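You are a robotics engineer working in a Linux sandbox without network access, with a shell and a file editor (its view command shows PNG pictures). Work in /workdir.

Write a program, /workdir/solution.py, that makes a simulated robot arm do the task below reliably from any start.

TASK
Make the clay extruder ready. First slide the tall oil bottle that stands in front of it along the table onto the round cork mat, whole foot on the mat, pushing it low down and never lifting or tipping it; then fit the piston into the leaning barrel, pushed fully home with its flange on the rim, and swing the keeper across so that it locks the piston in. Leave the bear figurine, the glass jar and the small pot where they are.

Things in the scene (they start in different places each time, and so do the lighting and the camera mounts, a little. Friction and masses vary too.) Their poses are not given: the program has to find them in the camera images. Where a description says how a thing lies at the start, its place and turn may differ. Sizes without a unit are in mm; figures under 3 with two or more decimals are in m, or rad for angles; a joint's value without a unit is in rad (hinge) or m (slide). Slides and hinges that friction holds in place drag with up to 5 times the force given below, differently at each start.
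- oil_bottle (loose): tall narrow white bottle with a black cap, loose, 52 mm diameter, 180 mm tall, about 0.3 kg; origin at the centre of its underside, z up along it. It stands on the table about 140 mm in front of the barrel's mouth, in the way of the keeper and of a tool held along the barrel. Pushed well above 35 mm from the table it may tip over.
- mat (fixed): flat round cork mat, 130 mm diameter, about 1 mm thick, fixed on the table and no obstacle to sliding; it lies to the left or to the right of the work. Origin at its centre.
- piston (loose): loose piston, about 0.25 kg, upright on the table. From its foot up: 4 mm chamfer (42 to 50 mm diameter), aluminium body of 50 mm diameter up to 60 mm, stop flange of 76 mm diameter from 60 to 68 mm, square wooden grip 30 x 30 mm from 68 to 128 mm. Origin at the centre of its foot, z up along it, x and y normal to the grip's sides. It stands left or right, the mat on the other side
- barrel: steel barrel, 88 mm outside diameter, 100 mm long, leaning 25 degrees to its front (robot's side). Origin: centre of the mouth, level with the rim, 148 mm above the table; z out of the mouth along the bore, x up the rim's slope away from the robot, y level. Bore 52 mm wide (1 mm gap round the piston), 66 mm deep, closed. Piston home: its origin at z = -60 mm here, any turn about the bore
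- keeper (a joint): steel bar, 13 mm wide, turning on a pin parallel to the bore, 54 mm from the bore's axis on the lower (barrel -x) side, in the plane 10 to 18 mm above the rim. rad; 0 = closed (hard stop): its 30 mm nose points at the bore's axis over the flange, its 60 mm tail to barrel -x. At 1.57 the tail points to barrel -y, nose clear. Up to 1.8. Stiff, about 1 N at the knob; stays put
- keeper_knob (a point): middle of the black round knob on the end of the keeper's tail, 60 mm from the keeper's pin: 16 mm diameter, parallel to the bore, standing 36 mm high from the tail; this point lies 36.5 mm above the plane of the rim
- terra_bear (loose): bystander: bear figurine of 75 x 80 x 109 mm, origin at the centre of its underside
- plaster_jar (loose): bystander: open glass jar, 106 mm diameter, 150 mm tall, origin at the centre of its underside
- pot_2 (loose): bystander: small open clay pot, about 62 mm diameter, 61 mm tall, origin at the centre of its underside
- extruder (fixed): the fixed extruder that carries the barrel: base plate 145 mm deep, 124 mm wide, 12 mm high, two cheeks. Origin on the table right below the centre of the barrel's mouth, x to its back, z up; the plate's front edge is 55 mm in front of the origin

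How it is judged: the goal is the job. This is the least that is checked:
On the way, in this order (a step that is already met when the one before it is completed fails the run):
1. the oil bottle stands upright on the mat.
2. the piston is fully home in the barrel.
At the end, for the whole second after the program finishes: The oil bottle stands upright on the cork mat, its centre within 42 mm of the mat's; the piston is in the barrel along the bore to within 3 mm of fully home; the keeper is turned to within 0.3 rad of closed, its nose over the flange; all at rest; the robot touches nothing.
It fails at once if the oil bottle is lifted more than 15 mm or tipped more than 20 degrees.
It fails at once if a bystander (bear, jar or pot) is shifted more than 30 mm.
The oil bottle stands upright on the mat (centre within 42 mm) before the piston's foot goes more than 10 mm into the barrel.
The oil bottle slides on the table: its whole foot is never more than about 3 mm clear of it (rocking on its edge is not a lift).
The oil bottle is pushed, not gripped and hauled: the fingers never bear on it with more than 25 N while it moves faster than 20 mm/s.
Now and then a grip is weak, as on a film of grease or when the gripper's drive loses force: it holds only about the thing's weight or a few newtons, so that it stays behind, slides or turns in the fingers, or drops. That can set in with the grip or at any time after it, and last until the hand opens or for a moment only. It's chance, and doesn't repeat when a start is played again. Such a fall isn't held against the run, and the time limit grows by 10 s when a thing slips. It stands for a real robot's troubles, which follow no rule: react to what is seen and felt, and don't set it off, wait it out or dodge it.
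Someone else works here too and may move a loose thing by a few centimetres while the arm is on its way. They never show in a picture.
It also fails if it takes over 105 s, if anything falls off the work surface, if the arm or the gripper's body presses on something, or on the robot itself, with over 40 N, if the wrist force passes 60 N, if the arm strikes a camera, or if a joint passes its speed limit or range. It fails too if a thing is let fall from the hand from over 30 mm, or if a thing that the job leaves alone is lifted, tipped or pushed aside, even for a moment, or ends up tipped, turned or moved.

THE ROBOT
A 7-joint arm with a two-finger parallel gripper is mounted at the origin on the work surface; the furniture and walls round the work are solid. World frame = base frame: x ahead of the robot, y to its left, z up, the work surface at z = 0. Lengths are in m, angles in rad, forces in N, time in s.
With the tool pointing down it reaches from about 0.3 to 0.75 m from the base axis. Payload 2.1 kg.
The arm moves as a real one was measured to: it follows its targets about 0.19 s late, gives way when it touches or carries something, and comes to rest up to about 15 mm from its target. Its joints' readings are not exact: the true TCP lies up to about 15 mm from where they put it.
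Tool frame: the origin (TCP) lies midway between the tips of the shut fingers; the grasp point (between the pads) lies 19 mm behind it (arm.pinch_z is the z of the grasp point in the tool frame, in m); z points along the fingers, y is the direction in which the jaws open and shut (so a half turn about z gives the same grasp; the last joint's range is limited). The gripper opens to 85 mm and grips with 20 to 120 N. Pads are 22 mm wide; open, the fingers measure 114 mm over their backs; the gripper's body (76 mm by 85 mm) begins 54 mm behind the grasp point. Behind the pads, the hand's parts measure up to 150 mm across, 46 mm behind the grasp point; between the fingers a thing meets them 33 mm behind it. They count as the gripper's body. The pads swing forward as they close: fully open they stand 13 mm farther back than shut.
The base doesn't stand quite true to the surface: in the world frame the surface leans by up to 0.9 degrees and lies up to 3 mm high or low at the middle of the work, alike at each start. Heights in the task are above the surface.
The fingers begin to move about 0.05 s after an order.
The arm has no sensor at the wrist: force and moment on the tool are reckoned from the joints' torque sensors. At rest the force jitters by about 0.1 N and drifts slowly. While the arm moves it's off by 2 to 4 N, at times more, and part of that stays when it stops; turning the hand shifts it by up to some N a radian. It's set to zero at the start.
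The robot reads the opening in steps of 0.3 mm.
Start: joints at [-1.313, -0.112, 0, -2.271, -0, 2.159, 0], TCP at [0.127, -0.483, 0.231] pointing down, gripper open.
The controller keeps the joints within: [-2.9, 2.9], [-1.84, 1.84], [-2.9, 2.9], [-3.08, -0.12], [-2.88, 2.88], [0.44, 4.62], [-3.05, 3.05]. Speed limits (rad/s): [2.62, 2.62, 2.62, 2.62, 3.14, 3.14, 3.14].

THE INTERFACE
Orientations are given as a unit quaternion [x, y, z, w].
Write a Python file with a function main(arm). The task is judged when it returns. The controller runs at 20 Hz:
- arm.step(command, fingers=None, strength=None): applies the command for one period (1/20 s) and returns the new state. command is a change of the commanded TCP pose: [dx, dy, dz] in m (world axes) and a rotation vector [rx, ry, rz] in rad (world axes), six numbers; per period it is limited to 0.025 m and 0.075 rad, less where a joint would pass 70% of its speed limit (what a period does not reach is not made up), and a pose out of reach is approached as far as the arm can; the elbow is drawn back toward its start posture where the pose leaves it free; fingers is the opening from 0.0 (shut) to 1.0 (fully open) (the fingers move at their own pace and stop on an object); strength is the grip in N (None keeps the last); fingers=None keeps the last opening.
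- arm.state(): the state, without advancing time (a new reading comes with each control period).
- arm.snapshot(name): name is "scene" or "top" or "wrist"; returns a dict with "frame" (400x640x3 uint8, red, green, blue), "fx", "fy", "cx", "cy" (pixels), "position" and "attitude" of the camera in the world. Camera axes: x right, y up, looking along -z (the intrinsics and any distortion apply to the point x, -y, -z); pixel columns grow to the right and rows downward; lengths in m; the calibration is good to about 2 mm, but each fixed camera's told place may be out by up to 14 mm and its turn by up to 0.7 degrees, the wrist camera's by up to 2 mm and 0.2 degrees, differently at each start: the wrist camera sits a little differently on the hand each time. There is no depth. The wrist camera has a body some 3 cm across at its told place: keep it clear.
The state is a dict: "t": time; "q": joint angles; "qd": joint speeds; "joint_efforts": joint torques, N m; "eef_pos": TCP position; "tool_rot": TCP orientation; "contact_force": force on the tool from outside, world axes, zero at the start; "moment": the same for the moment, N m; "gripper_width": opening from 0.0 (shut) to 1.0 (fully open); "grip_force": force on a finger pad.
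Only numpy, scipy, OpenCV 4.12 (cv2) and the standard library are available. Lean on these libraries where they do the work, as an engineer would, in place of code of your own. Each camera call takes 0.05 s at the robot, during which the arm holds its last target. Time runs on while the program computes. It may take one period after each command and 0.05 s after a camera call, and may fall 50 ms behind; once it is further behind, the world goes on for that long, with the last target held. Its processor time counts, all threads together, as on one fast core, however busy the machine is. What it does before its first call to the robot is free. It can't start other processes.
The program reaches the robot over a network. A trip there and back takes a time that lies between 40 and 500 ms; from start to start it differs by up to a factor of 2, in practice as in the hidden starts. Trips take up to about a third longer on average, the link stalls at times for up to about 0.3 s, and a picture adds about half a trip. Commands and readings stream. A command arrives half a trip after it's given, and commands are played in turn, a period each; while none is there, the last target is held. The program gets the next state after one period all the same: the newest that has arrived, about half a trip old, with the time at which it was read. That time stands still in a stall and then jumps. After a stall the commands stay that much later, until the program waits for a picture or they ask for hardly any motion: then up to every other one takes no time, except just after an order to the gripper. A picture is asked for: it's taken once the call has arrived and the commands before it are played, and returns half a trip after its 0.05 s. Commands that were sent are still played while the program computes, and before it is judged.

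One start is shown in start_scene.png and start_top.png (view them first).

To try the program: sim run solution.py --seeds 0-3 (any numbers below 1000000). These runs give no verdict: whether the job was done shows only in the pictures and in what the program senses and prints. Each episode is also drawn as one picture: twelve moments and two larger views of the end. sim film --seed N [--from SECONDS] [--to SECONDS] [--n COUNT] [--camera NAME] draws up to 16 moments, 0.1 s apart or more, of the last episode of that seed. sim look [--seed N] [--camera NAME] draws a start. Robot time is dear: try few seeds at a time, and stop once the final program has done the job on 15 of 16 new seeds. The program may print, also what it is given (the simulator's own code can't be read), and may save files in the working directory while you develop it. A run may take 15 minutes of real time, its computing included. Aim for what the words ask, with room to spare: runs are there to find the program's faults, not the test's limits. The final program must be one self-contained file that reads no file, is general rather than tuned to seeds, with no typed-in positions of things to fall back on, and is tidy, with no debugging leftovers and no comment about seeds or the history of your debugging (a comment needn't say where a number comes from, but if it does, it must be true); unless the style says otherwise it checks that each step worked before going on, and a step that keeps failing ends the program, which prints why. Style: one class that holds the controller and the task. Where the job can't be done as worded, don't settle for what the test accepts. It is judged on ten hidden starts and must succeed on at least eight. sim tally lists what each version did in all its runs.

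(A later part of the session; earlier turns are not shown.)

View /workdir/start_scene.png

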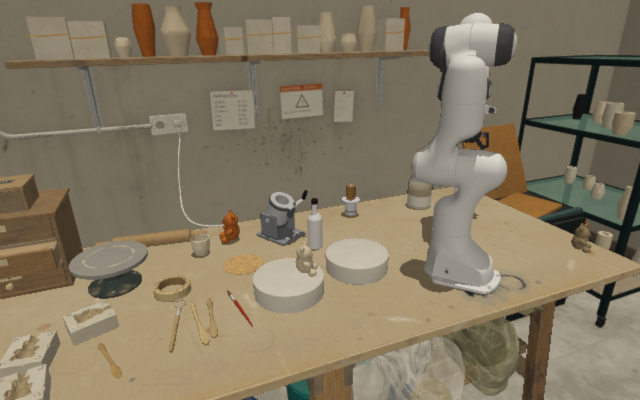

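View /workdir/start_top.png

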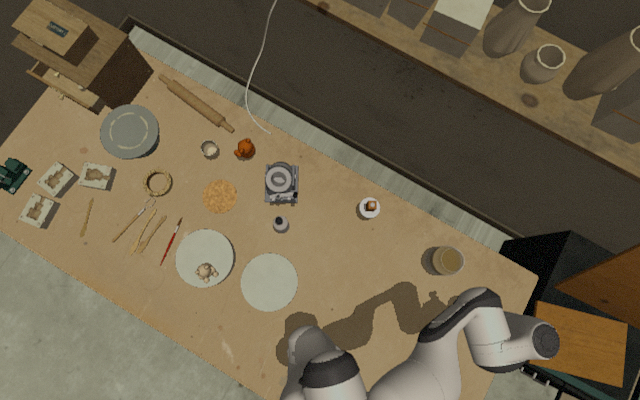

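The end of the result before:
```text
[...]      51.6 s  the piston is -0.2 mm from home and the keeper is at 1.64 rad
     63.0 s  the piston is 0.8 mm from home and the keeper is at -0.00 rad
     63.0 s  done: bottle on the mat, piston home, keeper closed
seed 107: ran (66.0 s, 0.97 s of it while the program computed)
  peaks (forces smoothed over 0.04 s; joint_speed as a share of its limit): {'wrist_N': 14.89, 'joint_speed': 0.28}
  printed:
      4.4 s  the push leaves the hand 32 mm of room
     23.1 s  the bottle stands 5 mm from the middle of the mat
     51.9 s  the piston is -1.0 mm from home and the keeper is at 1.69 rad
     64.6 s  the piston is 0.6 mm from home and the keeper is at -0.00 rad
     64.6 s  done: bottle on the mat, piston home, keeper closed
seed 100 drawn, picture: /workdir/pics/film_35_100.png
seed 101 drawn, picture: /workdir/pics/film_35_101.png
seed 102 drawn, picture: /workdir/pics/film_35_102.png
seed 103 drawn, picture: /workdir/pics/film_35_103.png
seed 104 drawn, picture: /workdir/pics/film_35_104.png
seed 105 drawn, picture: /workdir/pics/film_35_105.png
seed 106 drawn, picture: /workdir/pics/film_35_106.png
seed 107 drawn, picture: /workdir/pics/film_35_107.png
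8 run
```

```bash
cd /workdir; sim run solution.py --seeds 108-115 | grep -v "found the"; python3 - <<'E'
import cv2,glob,numpy as np
ims=[]
for k in range(100,116):
    im=cv2.imread(sorted(glob.glob(f'/workdir/pics/film_*_{k}.png'))[-1]);a=np.hstack([im[740:1100,170:430],cv2.resize(im[820:1000,760:1120],None,fx=2,fy=2)])
    cv2.putText(a,str(k),(5,25),0,.9,(0,0,255),2);ims.append(a)
for n,i0 in (('a',0),('b',8)): cv2.imwrite(f'/workdir/{n}.png',np.vstack([np.hstack(ims[i:i+2]) for i in range(i0,i0+8,2)]))
E
```

View /workdir/a.png

View /workdir/b.png

```text
seed 108: ran (60.38 s, 1.17 s of it while the program computed)
  peaks (forces smoothed over 0.04 s; joint_speed as a share of its limit): {'wrist_N': 12.71, 'joint_speed': 0.46}; upsets: ['piston was moved 27 mm at 5.3 s']
  printed:
      6.5 s  the push leaves the hand 32 mm of room
     24.7 s  the bottle stands 7 mm from the middle of the mat
     47.8 s  the piston is -1.6 mm from home and the keeper is at 1.62 rad
     58.9 s  the piston is 0.4 mm from home and the keeper is at -0.01 rad
     58.9 s  done: bottle on the mat, piston home, keeper closed
seed 109: ran (81.39 s, 1.21 s of it while the program computed)
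  peaks (forces smoothed over 0.04 s; joint_speed as a share of its limit): {'wrist_N': 16.6, 'joint_speed': 0.4}
  printed:
      6.6 s  the push leaves the hand 23 mm of room
     26.6 s  the bottle stands 5 mm from the middle of the mat
     38.4 s  the grasp did not hold
     46.7 s  the grasp did not hold
     69.0 s  the piston is -2.3 mm from home and the keeper is at 1.52 rad
     80.0 s  the piston is 1.0 mm from home and the keeper is at 0.00 rad
     80.0 s  done: bottle on the mat, piston home, keeper closed
seed 110: ran (59.27 s, 1.07 s of it while the program computed)
  peaks (forces smoothed over 0.04 s; joint_speed as a share of its limit): {'wrist_N': 16.34, 'joint_speed': 0.27}
  printed:
      4.0 s  the push leaves the hand 32 mm of room
     20.7 s  the bottle stands 8 mm from the middle of the mat
     46.8 s  the piston is -0.9 mm from home and the keeper is at 1.60 rad
     57.8 s  the piston is 0.6 mm from home and the keeper is at -0.01 rad
     57.8 s  done: bottle on the mat, piston home, keeper closed
seed 111: ran (62.81 s, 1.02 s of it while the program computed)
  peaks (forces smoothed over 0.04 s; joint_speed as a share of its limit): {'wrist_N': 16.47, 'joint_speed': 0.4}
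  printed:
      5.3 s  the push leaves the hand 32 mm of room
     24.1 s  the bottle stands 3 mm from the middle of the mat
     49.9 s  the piston is -0.2 mm from home and the keeper is at 1.52 rad
     61.3 s  the piston is 1.0 mm from home and the keeper is at 0.01 rad
     61.3 s  done: bottle on the mat, piston home, keeper closed
seed 112: ran (61.68 s, 0.96 s of it while the program computed)
  peaks (forces smoothed over 0.04 s; joint_speed as a share of its limit): {'wrist_N': 19.27, 'joint_speed': 0.38}
  printed:
      6.2 s  the push leaves the hand 32 mm of room
     24.0 s  the bottle stands 4 mm from the middle of the mat
     49.4 s  the piston is -1.7 mm from home and the keeper is at 1.57 rad
     60.2 s  the piston is 0.6 mm from home and the keeper is at 0.01 rad
     60.2 s  done: bottle on the mat, piston home, keeper closed
seed 113: ran (55.81 s, 0.88 s of it while the program computed)
  peaks (forces smoothed over 0.04 s; joint_speed as a share of its limit): {'wrist_N': 21.17, 'joint_speed': 0.44}
  printed:
      4.5 s  the push leaves the hand 18 mm of room
     18.5 s  the bottle stands 6 mm from the middle of the mat
     43.0 s  the piston is -1.2 mm from home and the keeper is at 1.57 rad
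     54.4 s  the piston is 1.0 mm from home and the keeper is at 0.05 rad
     54.4 s  done: bottle on the mat, piston home, keeper closed
seed 114: ran (64.64 s, 1.02 s of it while the program computed)
  peaks (forces smoothed over 0.04 s; joint_speed as a share of its limit): {'wrist_N': 13.17, 'joint_speed': 0.29}
  printed:
      6.2 s  the push leaves the hand 32 mm of room
     25.8 s  the bottle stands 3 mm from the middle of the mat
     52.1 s  the piston is -0.9 mm from home and the keeper is at 1.58 rad
     63.2 s  the piston is 0.6 mm from home and the keeper is at -0.00 rad
     63.2 s  done: bottle on the mat, piston home, keeper closed
seed 115: ran (66.4 s, 1.1 s of it while the program computed)
  peaks (forces smoothed over 0.04 s; joint_speed as a share of its limit): {'wrist_N': 19.3, 'joint_speed': 0.33}
  printed:
      6.2 s  the push leaves the hand 32 mm of room
     27.1 s  the bottle stands 6 mm from the middle of the mat
     53.7 s  the piston is -1.9 mm from home and the keeper is at 1.44 rad
     64.9 s  the piston is 0.4 mm from home and the keeper is at -0.00 rad
     64.9 s  done: bottle on the mat, piston home, keeper closed
seed 108 drawn, picture: /workdir/pics/film_43_108.png
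seed 109 drawn, picture: /workdir/pics/film_43_109.png
seed 110 drawn, picture: /workdir/pics/film_43_110.png
seed 111 drawn, picture: /workdir/pics/film_43_111.png
seed 112 drawn, picture: /workdir/pics/film_43_112.png
seed 113 drawn, picture: /workdir/pics/film_43_113.png
seed 114 drawn, picture: /workdir/pics/film_43_114.png
seed 115 drawn, picture: /workdir/pics/film_43_115.png
8 run
```

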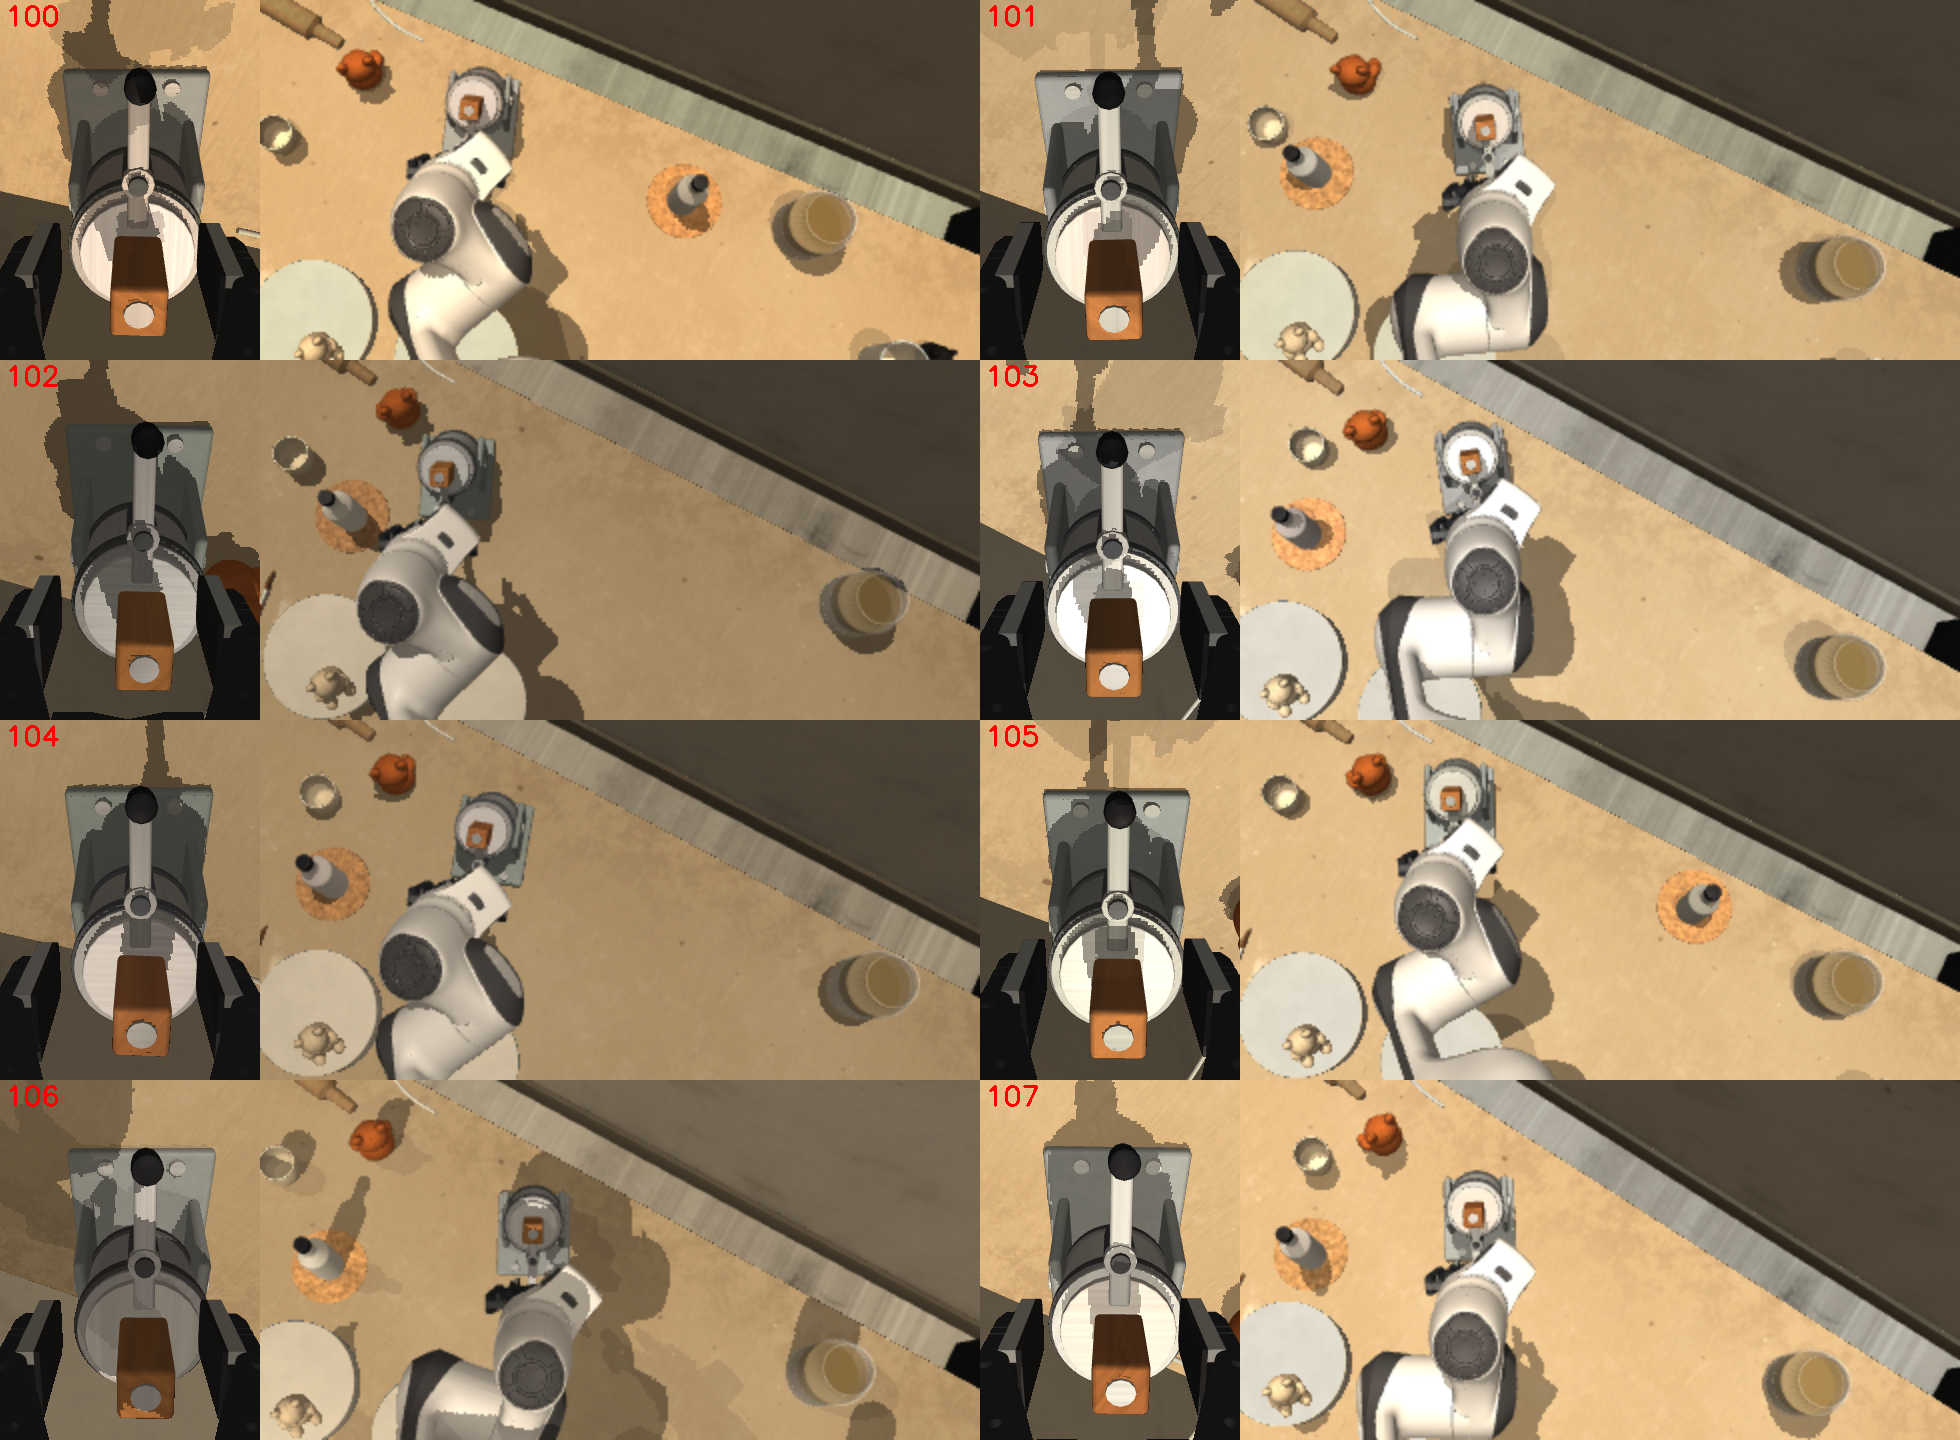

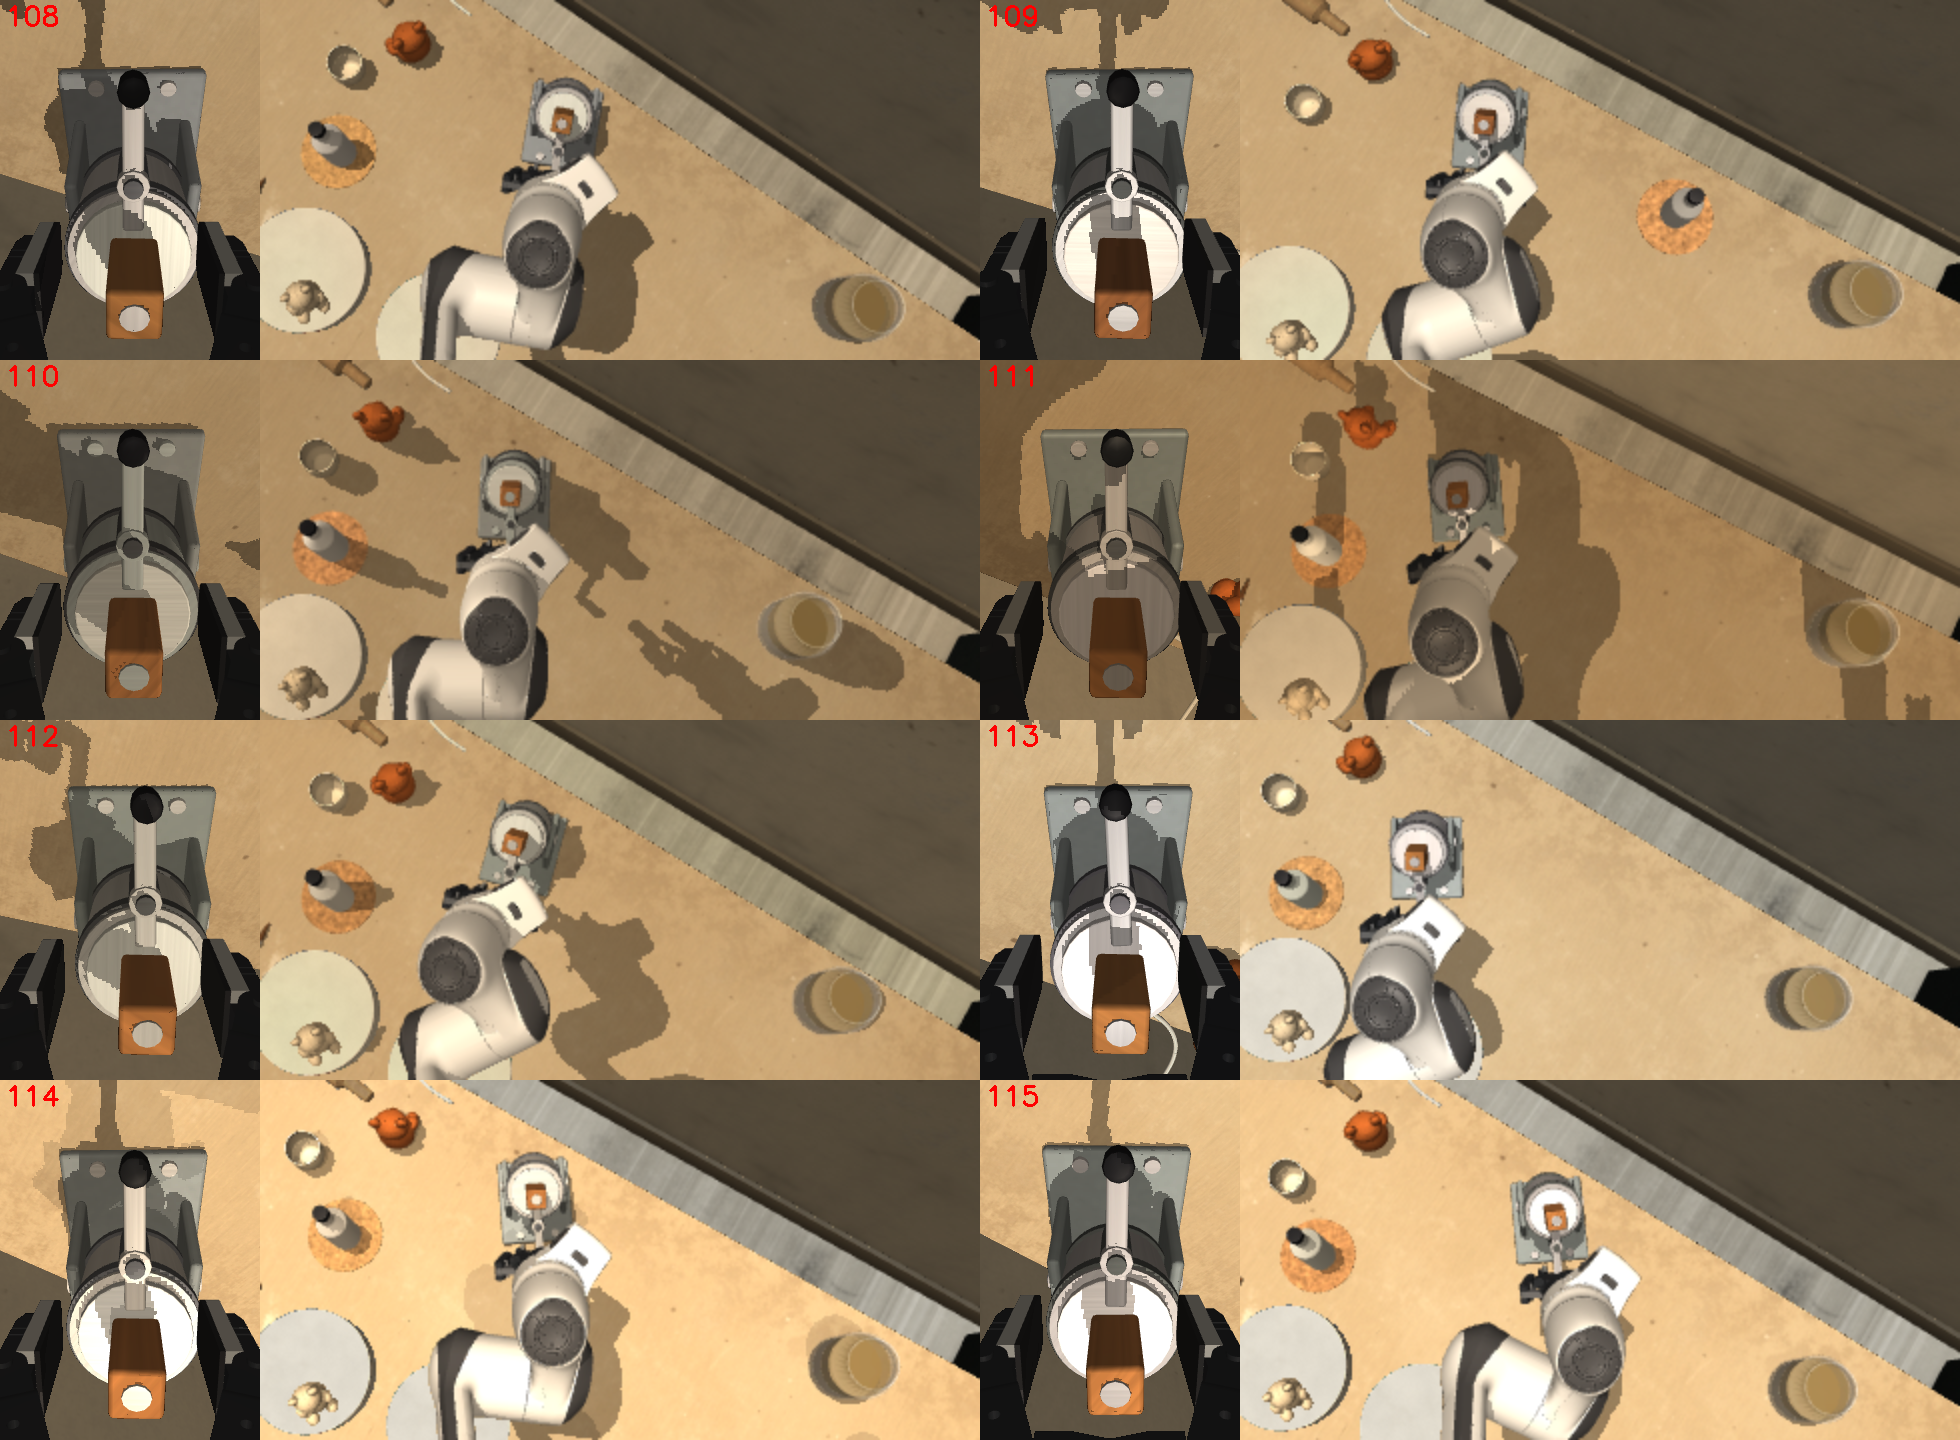

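```bash
cd /workdir; sim film --seed 109 --from 34 --to 49 --n 16 --camera wrist
```

```text
picture: /workdir/pics/part_2_109.png
```

View /workdir/pics/part_2_109.png

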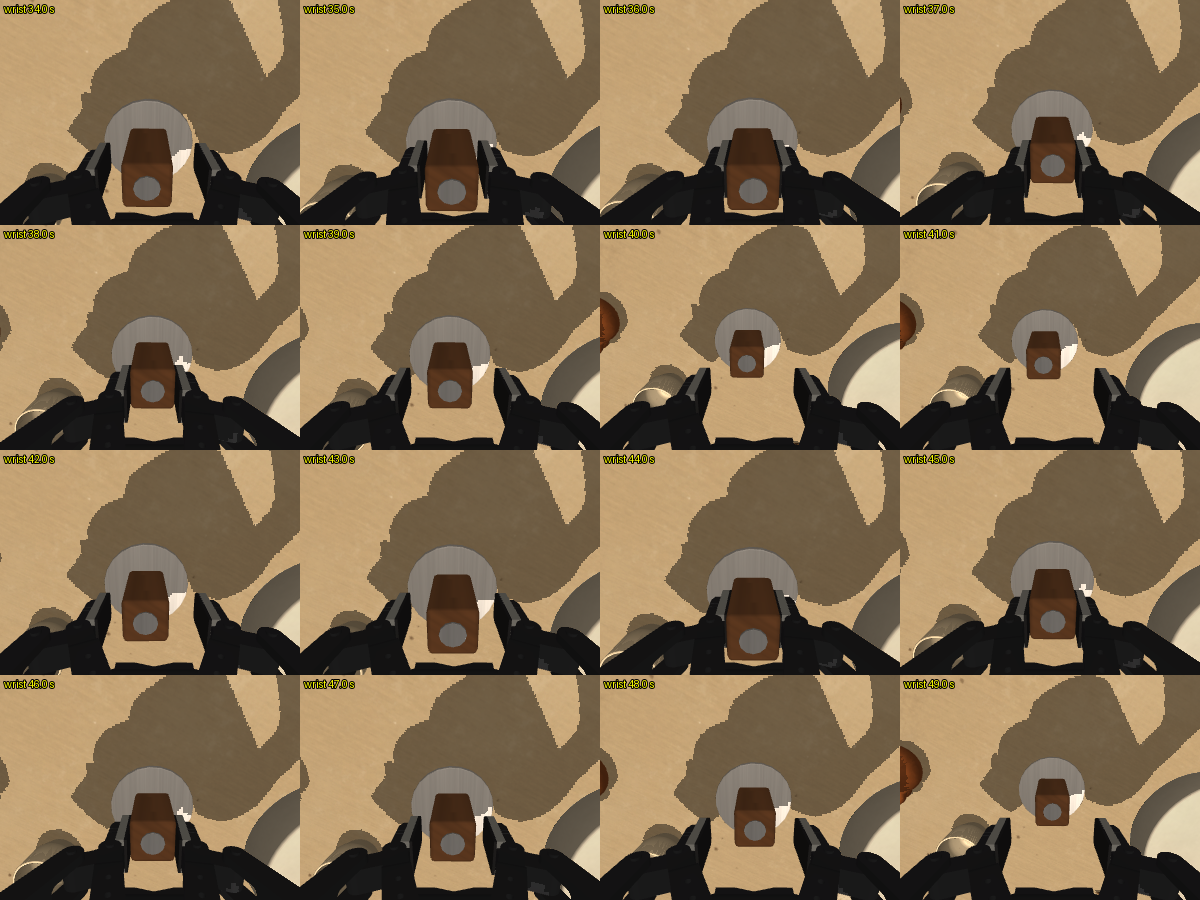

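```bash
cd /workdir; mkdir -p dev; mv a.png b.png looks data dev/; for f in *.py; do [ $f != solution.py ] && mv $f dev/; done; rm -rf __pycache__; ls; grep -n -i "dbg\|seed\|open(" solution.py; sim tally
```

```text
dev
pics
solution.py
start_scene.png
start_top.png
version 1, probe0.py: 6 runs, on seeds 0-5; peak wrist force 0 N, highest fall 0 mm, largest shift of a thing to be left alone 0 mm
version 2, probe1.py: 2 runs, on seeds 1,4; peak wrist force 2 N, highest fall 0 mm, largest shift of a thing to be left alone 0 mm
version 3, dev.py: 1 runs, on seeds 0; peak wrist force 34 N, highest fall 3 mm, largest shift of a thing to be left alone 0 mm
version 4, dev.py: 4 runs, on seeds 4,12,24,48; peak wrist force 23 N, highest fall 3 mm, largest shift of a thing to be left alone 0 mm
version 5, dev.py: 6 runs, on seeds 13,23-24,37,44,55; peak wrist force 24 N, highest fall 0 mm, largest shift of a thing to be left alone 0 mm
version 6, drop.py: 3 runs, on seeds 0,4,12; peak wrist force 13 N, highest fall 170 mm, largest shift of a thing to be left alone 0 mm
version 7, drop.py: 3 runs, on seeds 0,4,48; peak wrist force 19 N, highest fall 168 mm, largest shift of a thing to be left alone 23 mm
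version 8, drop.py: 2 runs, on seeds 0,4; peak wrist force 19 N, highest fall 62 mm, largest shift of a thing to be left alone 0 mm
version 9, solution.py as it stands: 16 runs, on seeds 100-115; peak wrist force 23 N, highest fall 0 mm, largest shift of a thing to be left alone 0 mm
```

```bash
cd /workdir/dev; python3 - <<'E'
import pickle,cv2,numpy as np
S=pickle.load(open('data/r_4283.pkl','rb'))['shots'];T=[s for s in S if s['cam']=='top']
cv2.imwrite('a.png',np.hstack([cv2.resize(s['frame'][190:330,350:530],None,fx=4,fy=4) for s in T])[...,::-1])
E
cd ..; sim film --seed 48 --from 41 --to 59 --n 16 --camera wrist
```

View /workdir/dev/a.png

```text
picture: /workdir/pics/part_3_48.png
```

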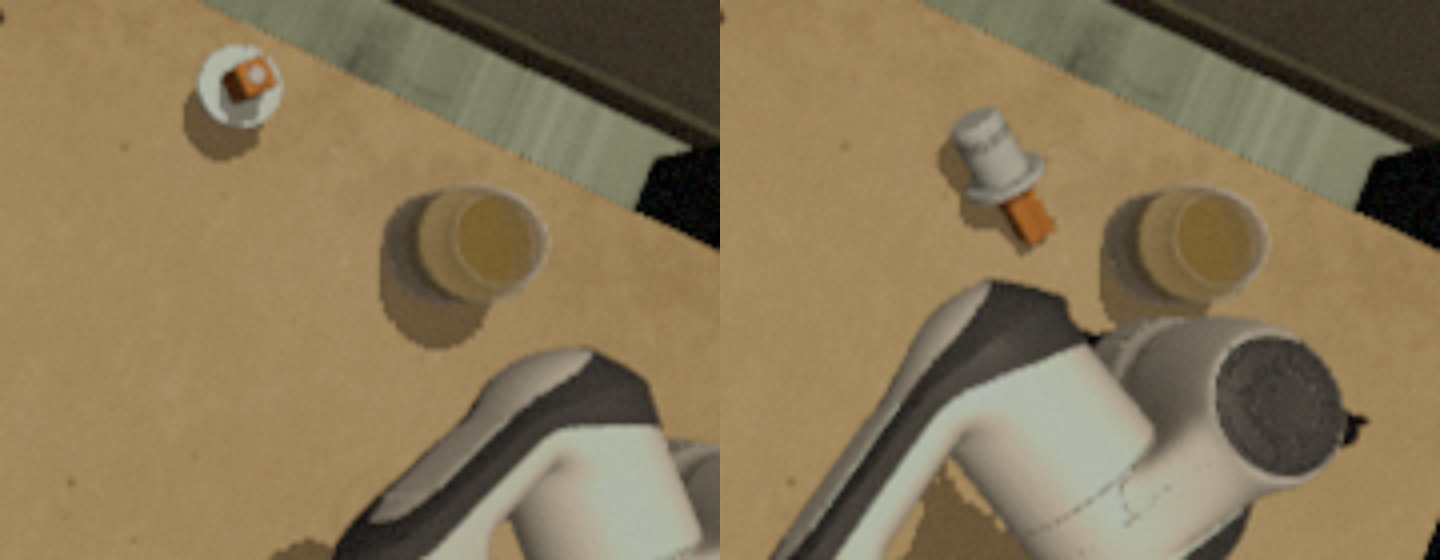

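View /workdir/pics/part_3_48.png

```bash
cd /workdir && sim tally; ls -la; python3 -m py_compile solution.py && echo ok
```

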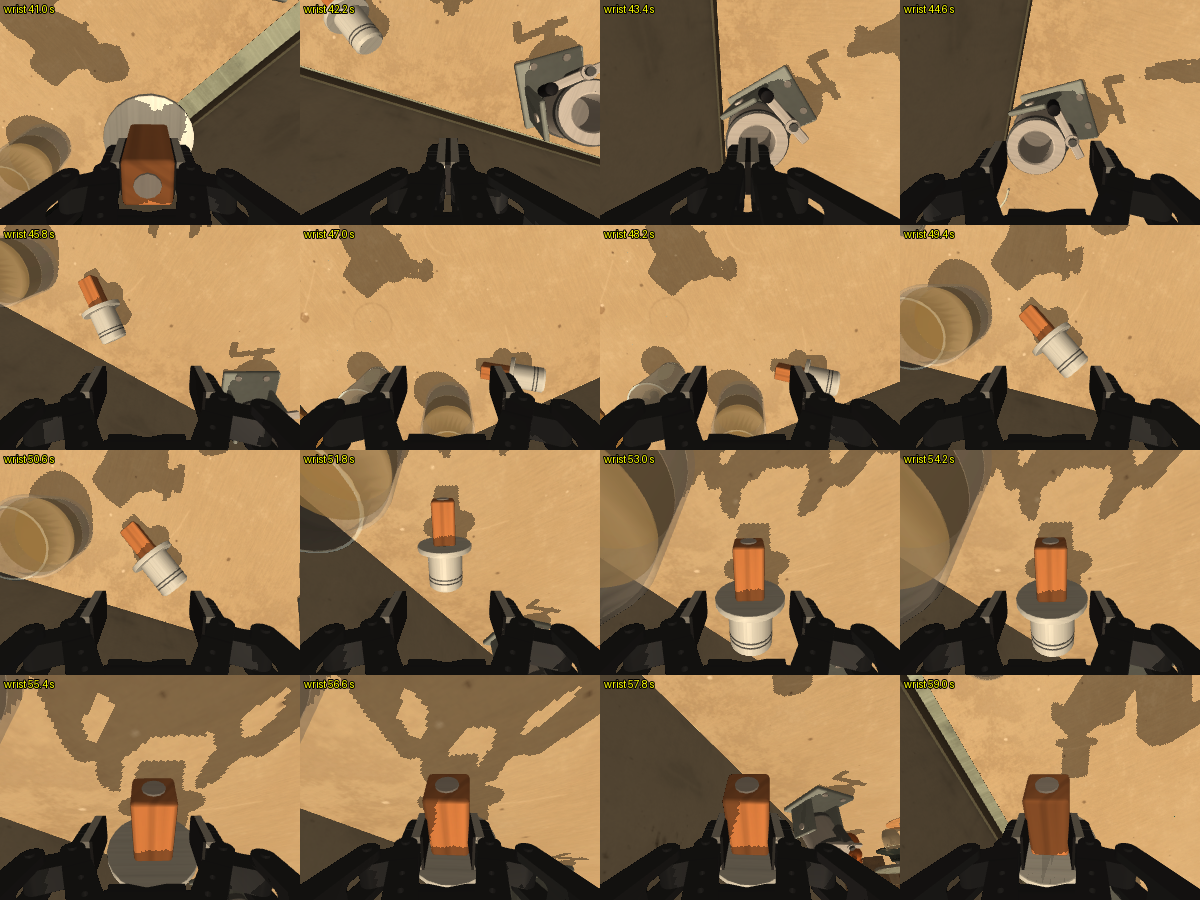

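```text
version 1, probe0.py: 6 runs, on seeds 0-5; peak wrist force 0 N, highest fall 0 mm, largest shift of a thing to be left alone 0 mm
version 2, probe1.py: 2 runs, on seeds 1,4; peak wrist force 2 N, highest fall 0 mm, largest shift of a thing to be left alone 0 mm
version 3, dev.py: 1 runs, on seeds 0; peak wrist force 34 N, highest fall 3 mm, largest shift of a thing to be left alone 0 mm
version 4, dev.py: 4 runs, on seeds 4,12,24,48; peak wrist force 23 N, highest fall 3 mm, largest shift of a thing to be left alone 0 mm
version 5, dev.py: 6 runs, on seeds 13,23-24,37,44,55; peak wrist force 24 N, highest fall 0 mm, largest shift of a thing to be left alone 0 mm
version 6, drop.py: 3 runs, on seeds 0,4,12; peak wrist force 13 N, highest fall 170 mm, largest shift of a thing to be left alone 0 mm
version 7, drop.py: 3 runs, on seeds 0,4,48; peak wrist force 19 N, highest fall 168 mm, largest shift of a thing to be left alone 23 mm
version 8, drop.py: 2 runs, on seeds 0,4; peak wrist force 19 N, highest fall 62 mm, largest shift of a thing to be left alone 0 mm
version 9, solution.py as it stands: 16 runs, on seeds 100-115; peak wrist force 23 N, highest fall 0 mm, largest shift of a thing to be left alone 0 mm
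total 796
drwxr-xr-x  4 agent agent   4096 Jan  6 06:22 .
drwxr-xr-x 23 root  root    4096 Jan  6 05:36 ..
drwxr-xr-x  4 agent agent   4096 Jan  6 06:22 dev
drwxr-xr-x  2 agent agent   4096 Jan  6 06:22 pics
-rw-r--r--  1 agent agent  51277 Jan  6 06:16 solution.py
-rw-r--r--  1 agent agent 303467 Jan  1  1970 start_scene.png
-rw-r--r--  1 agent agent 434788 Jan  1  1970 start_top.png
ok
```

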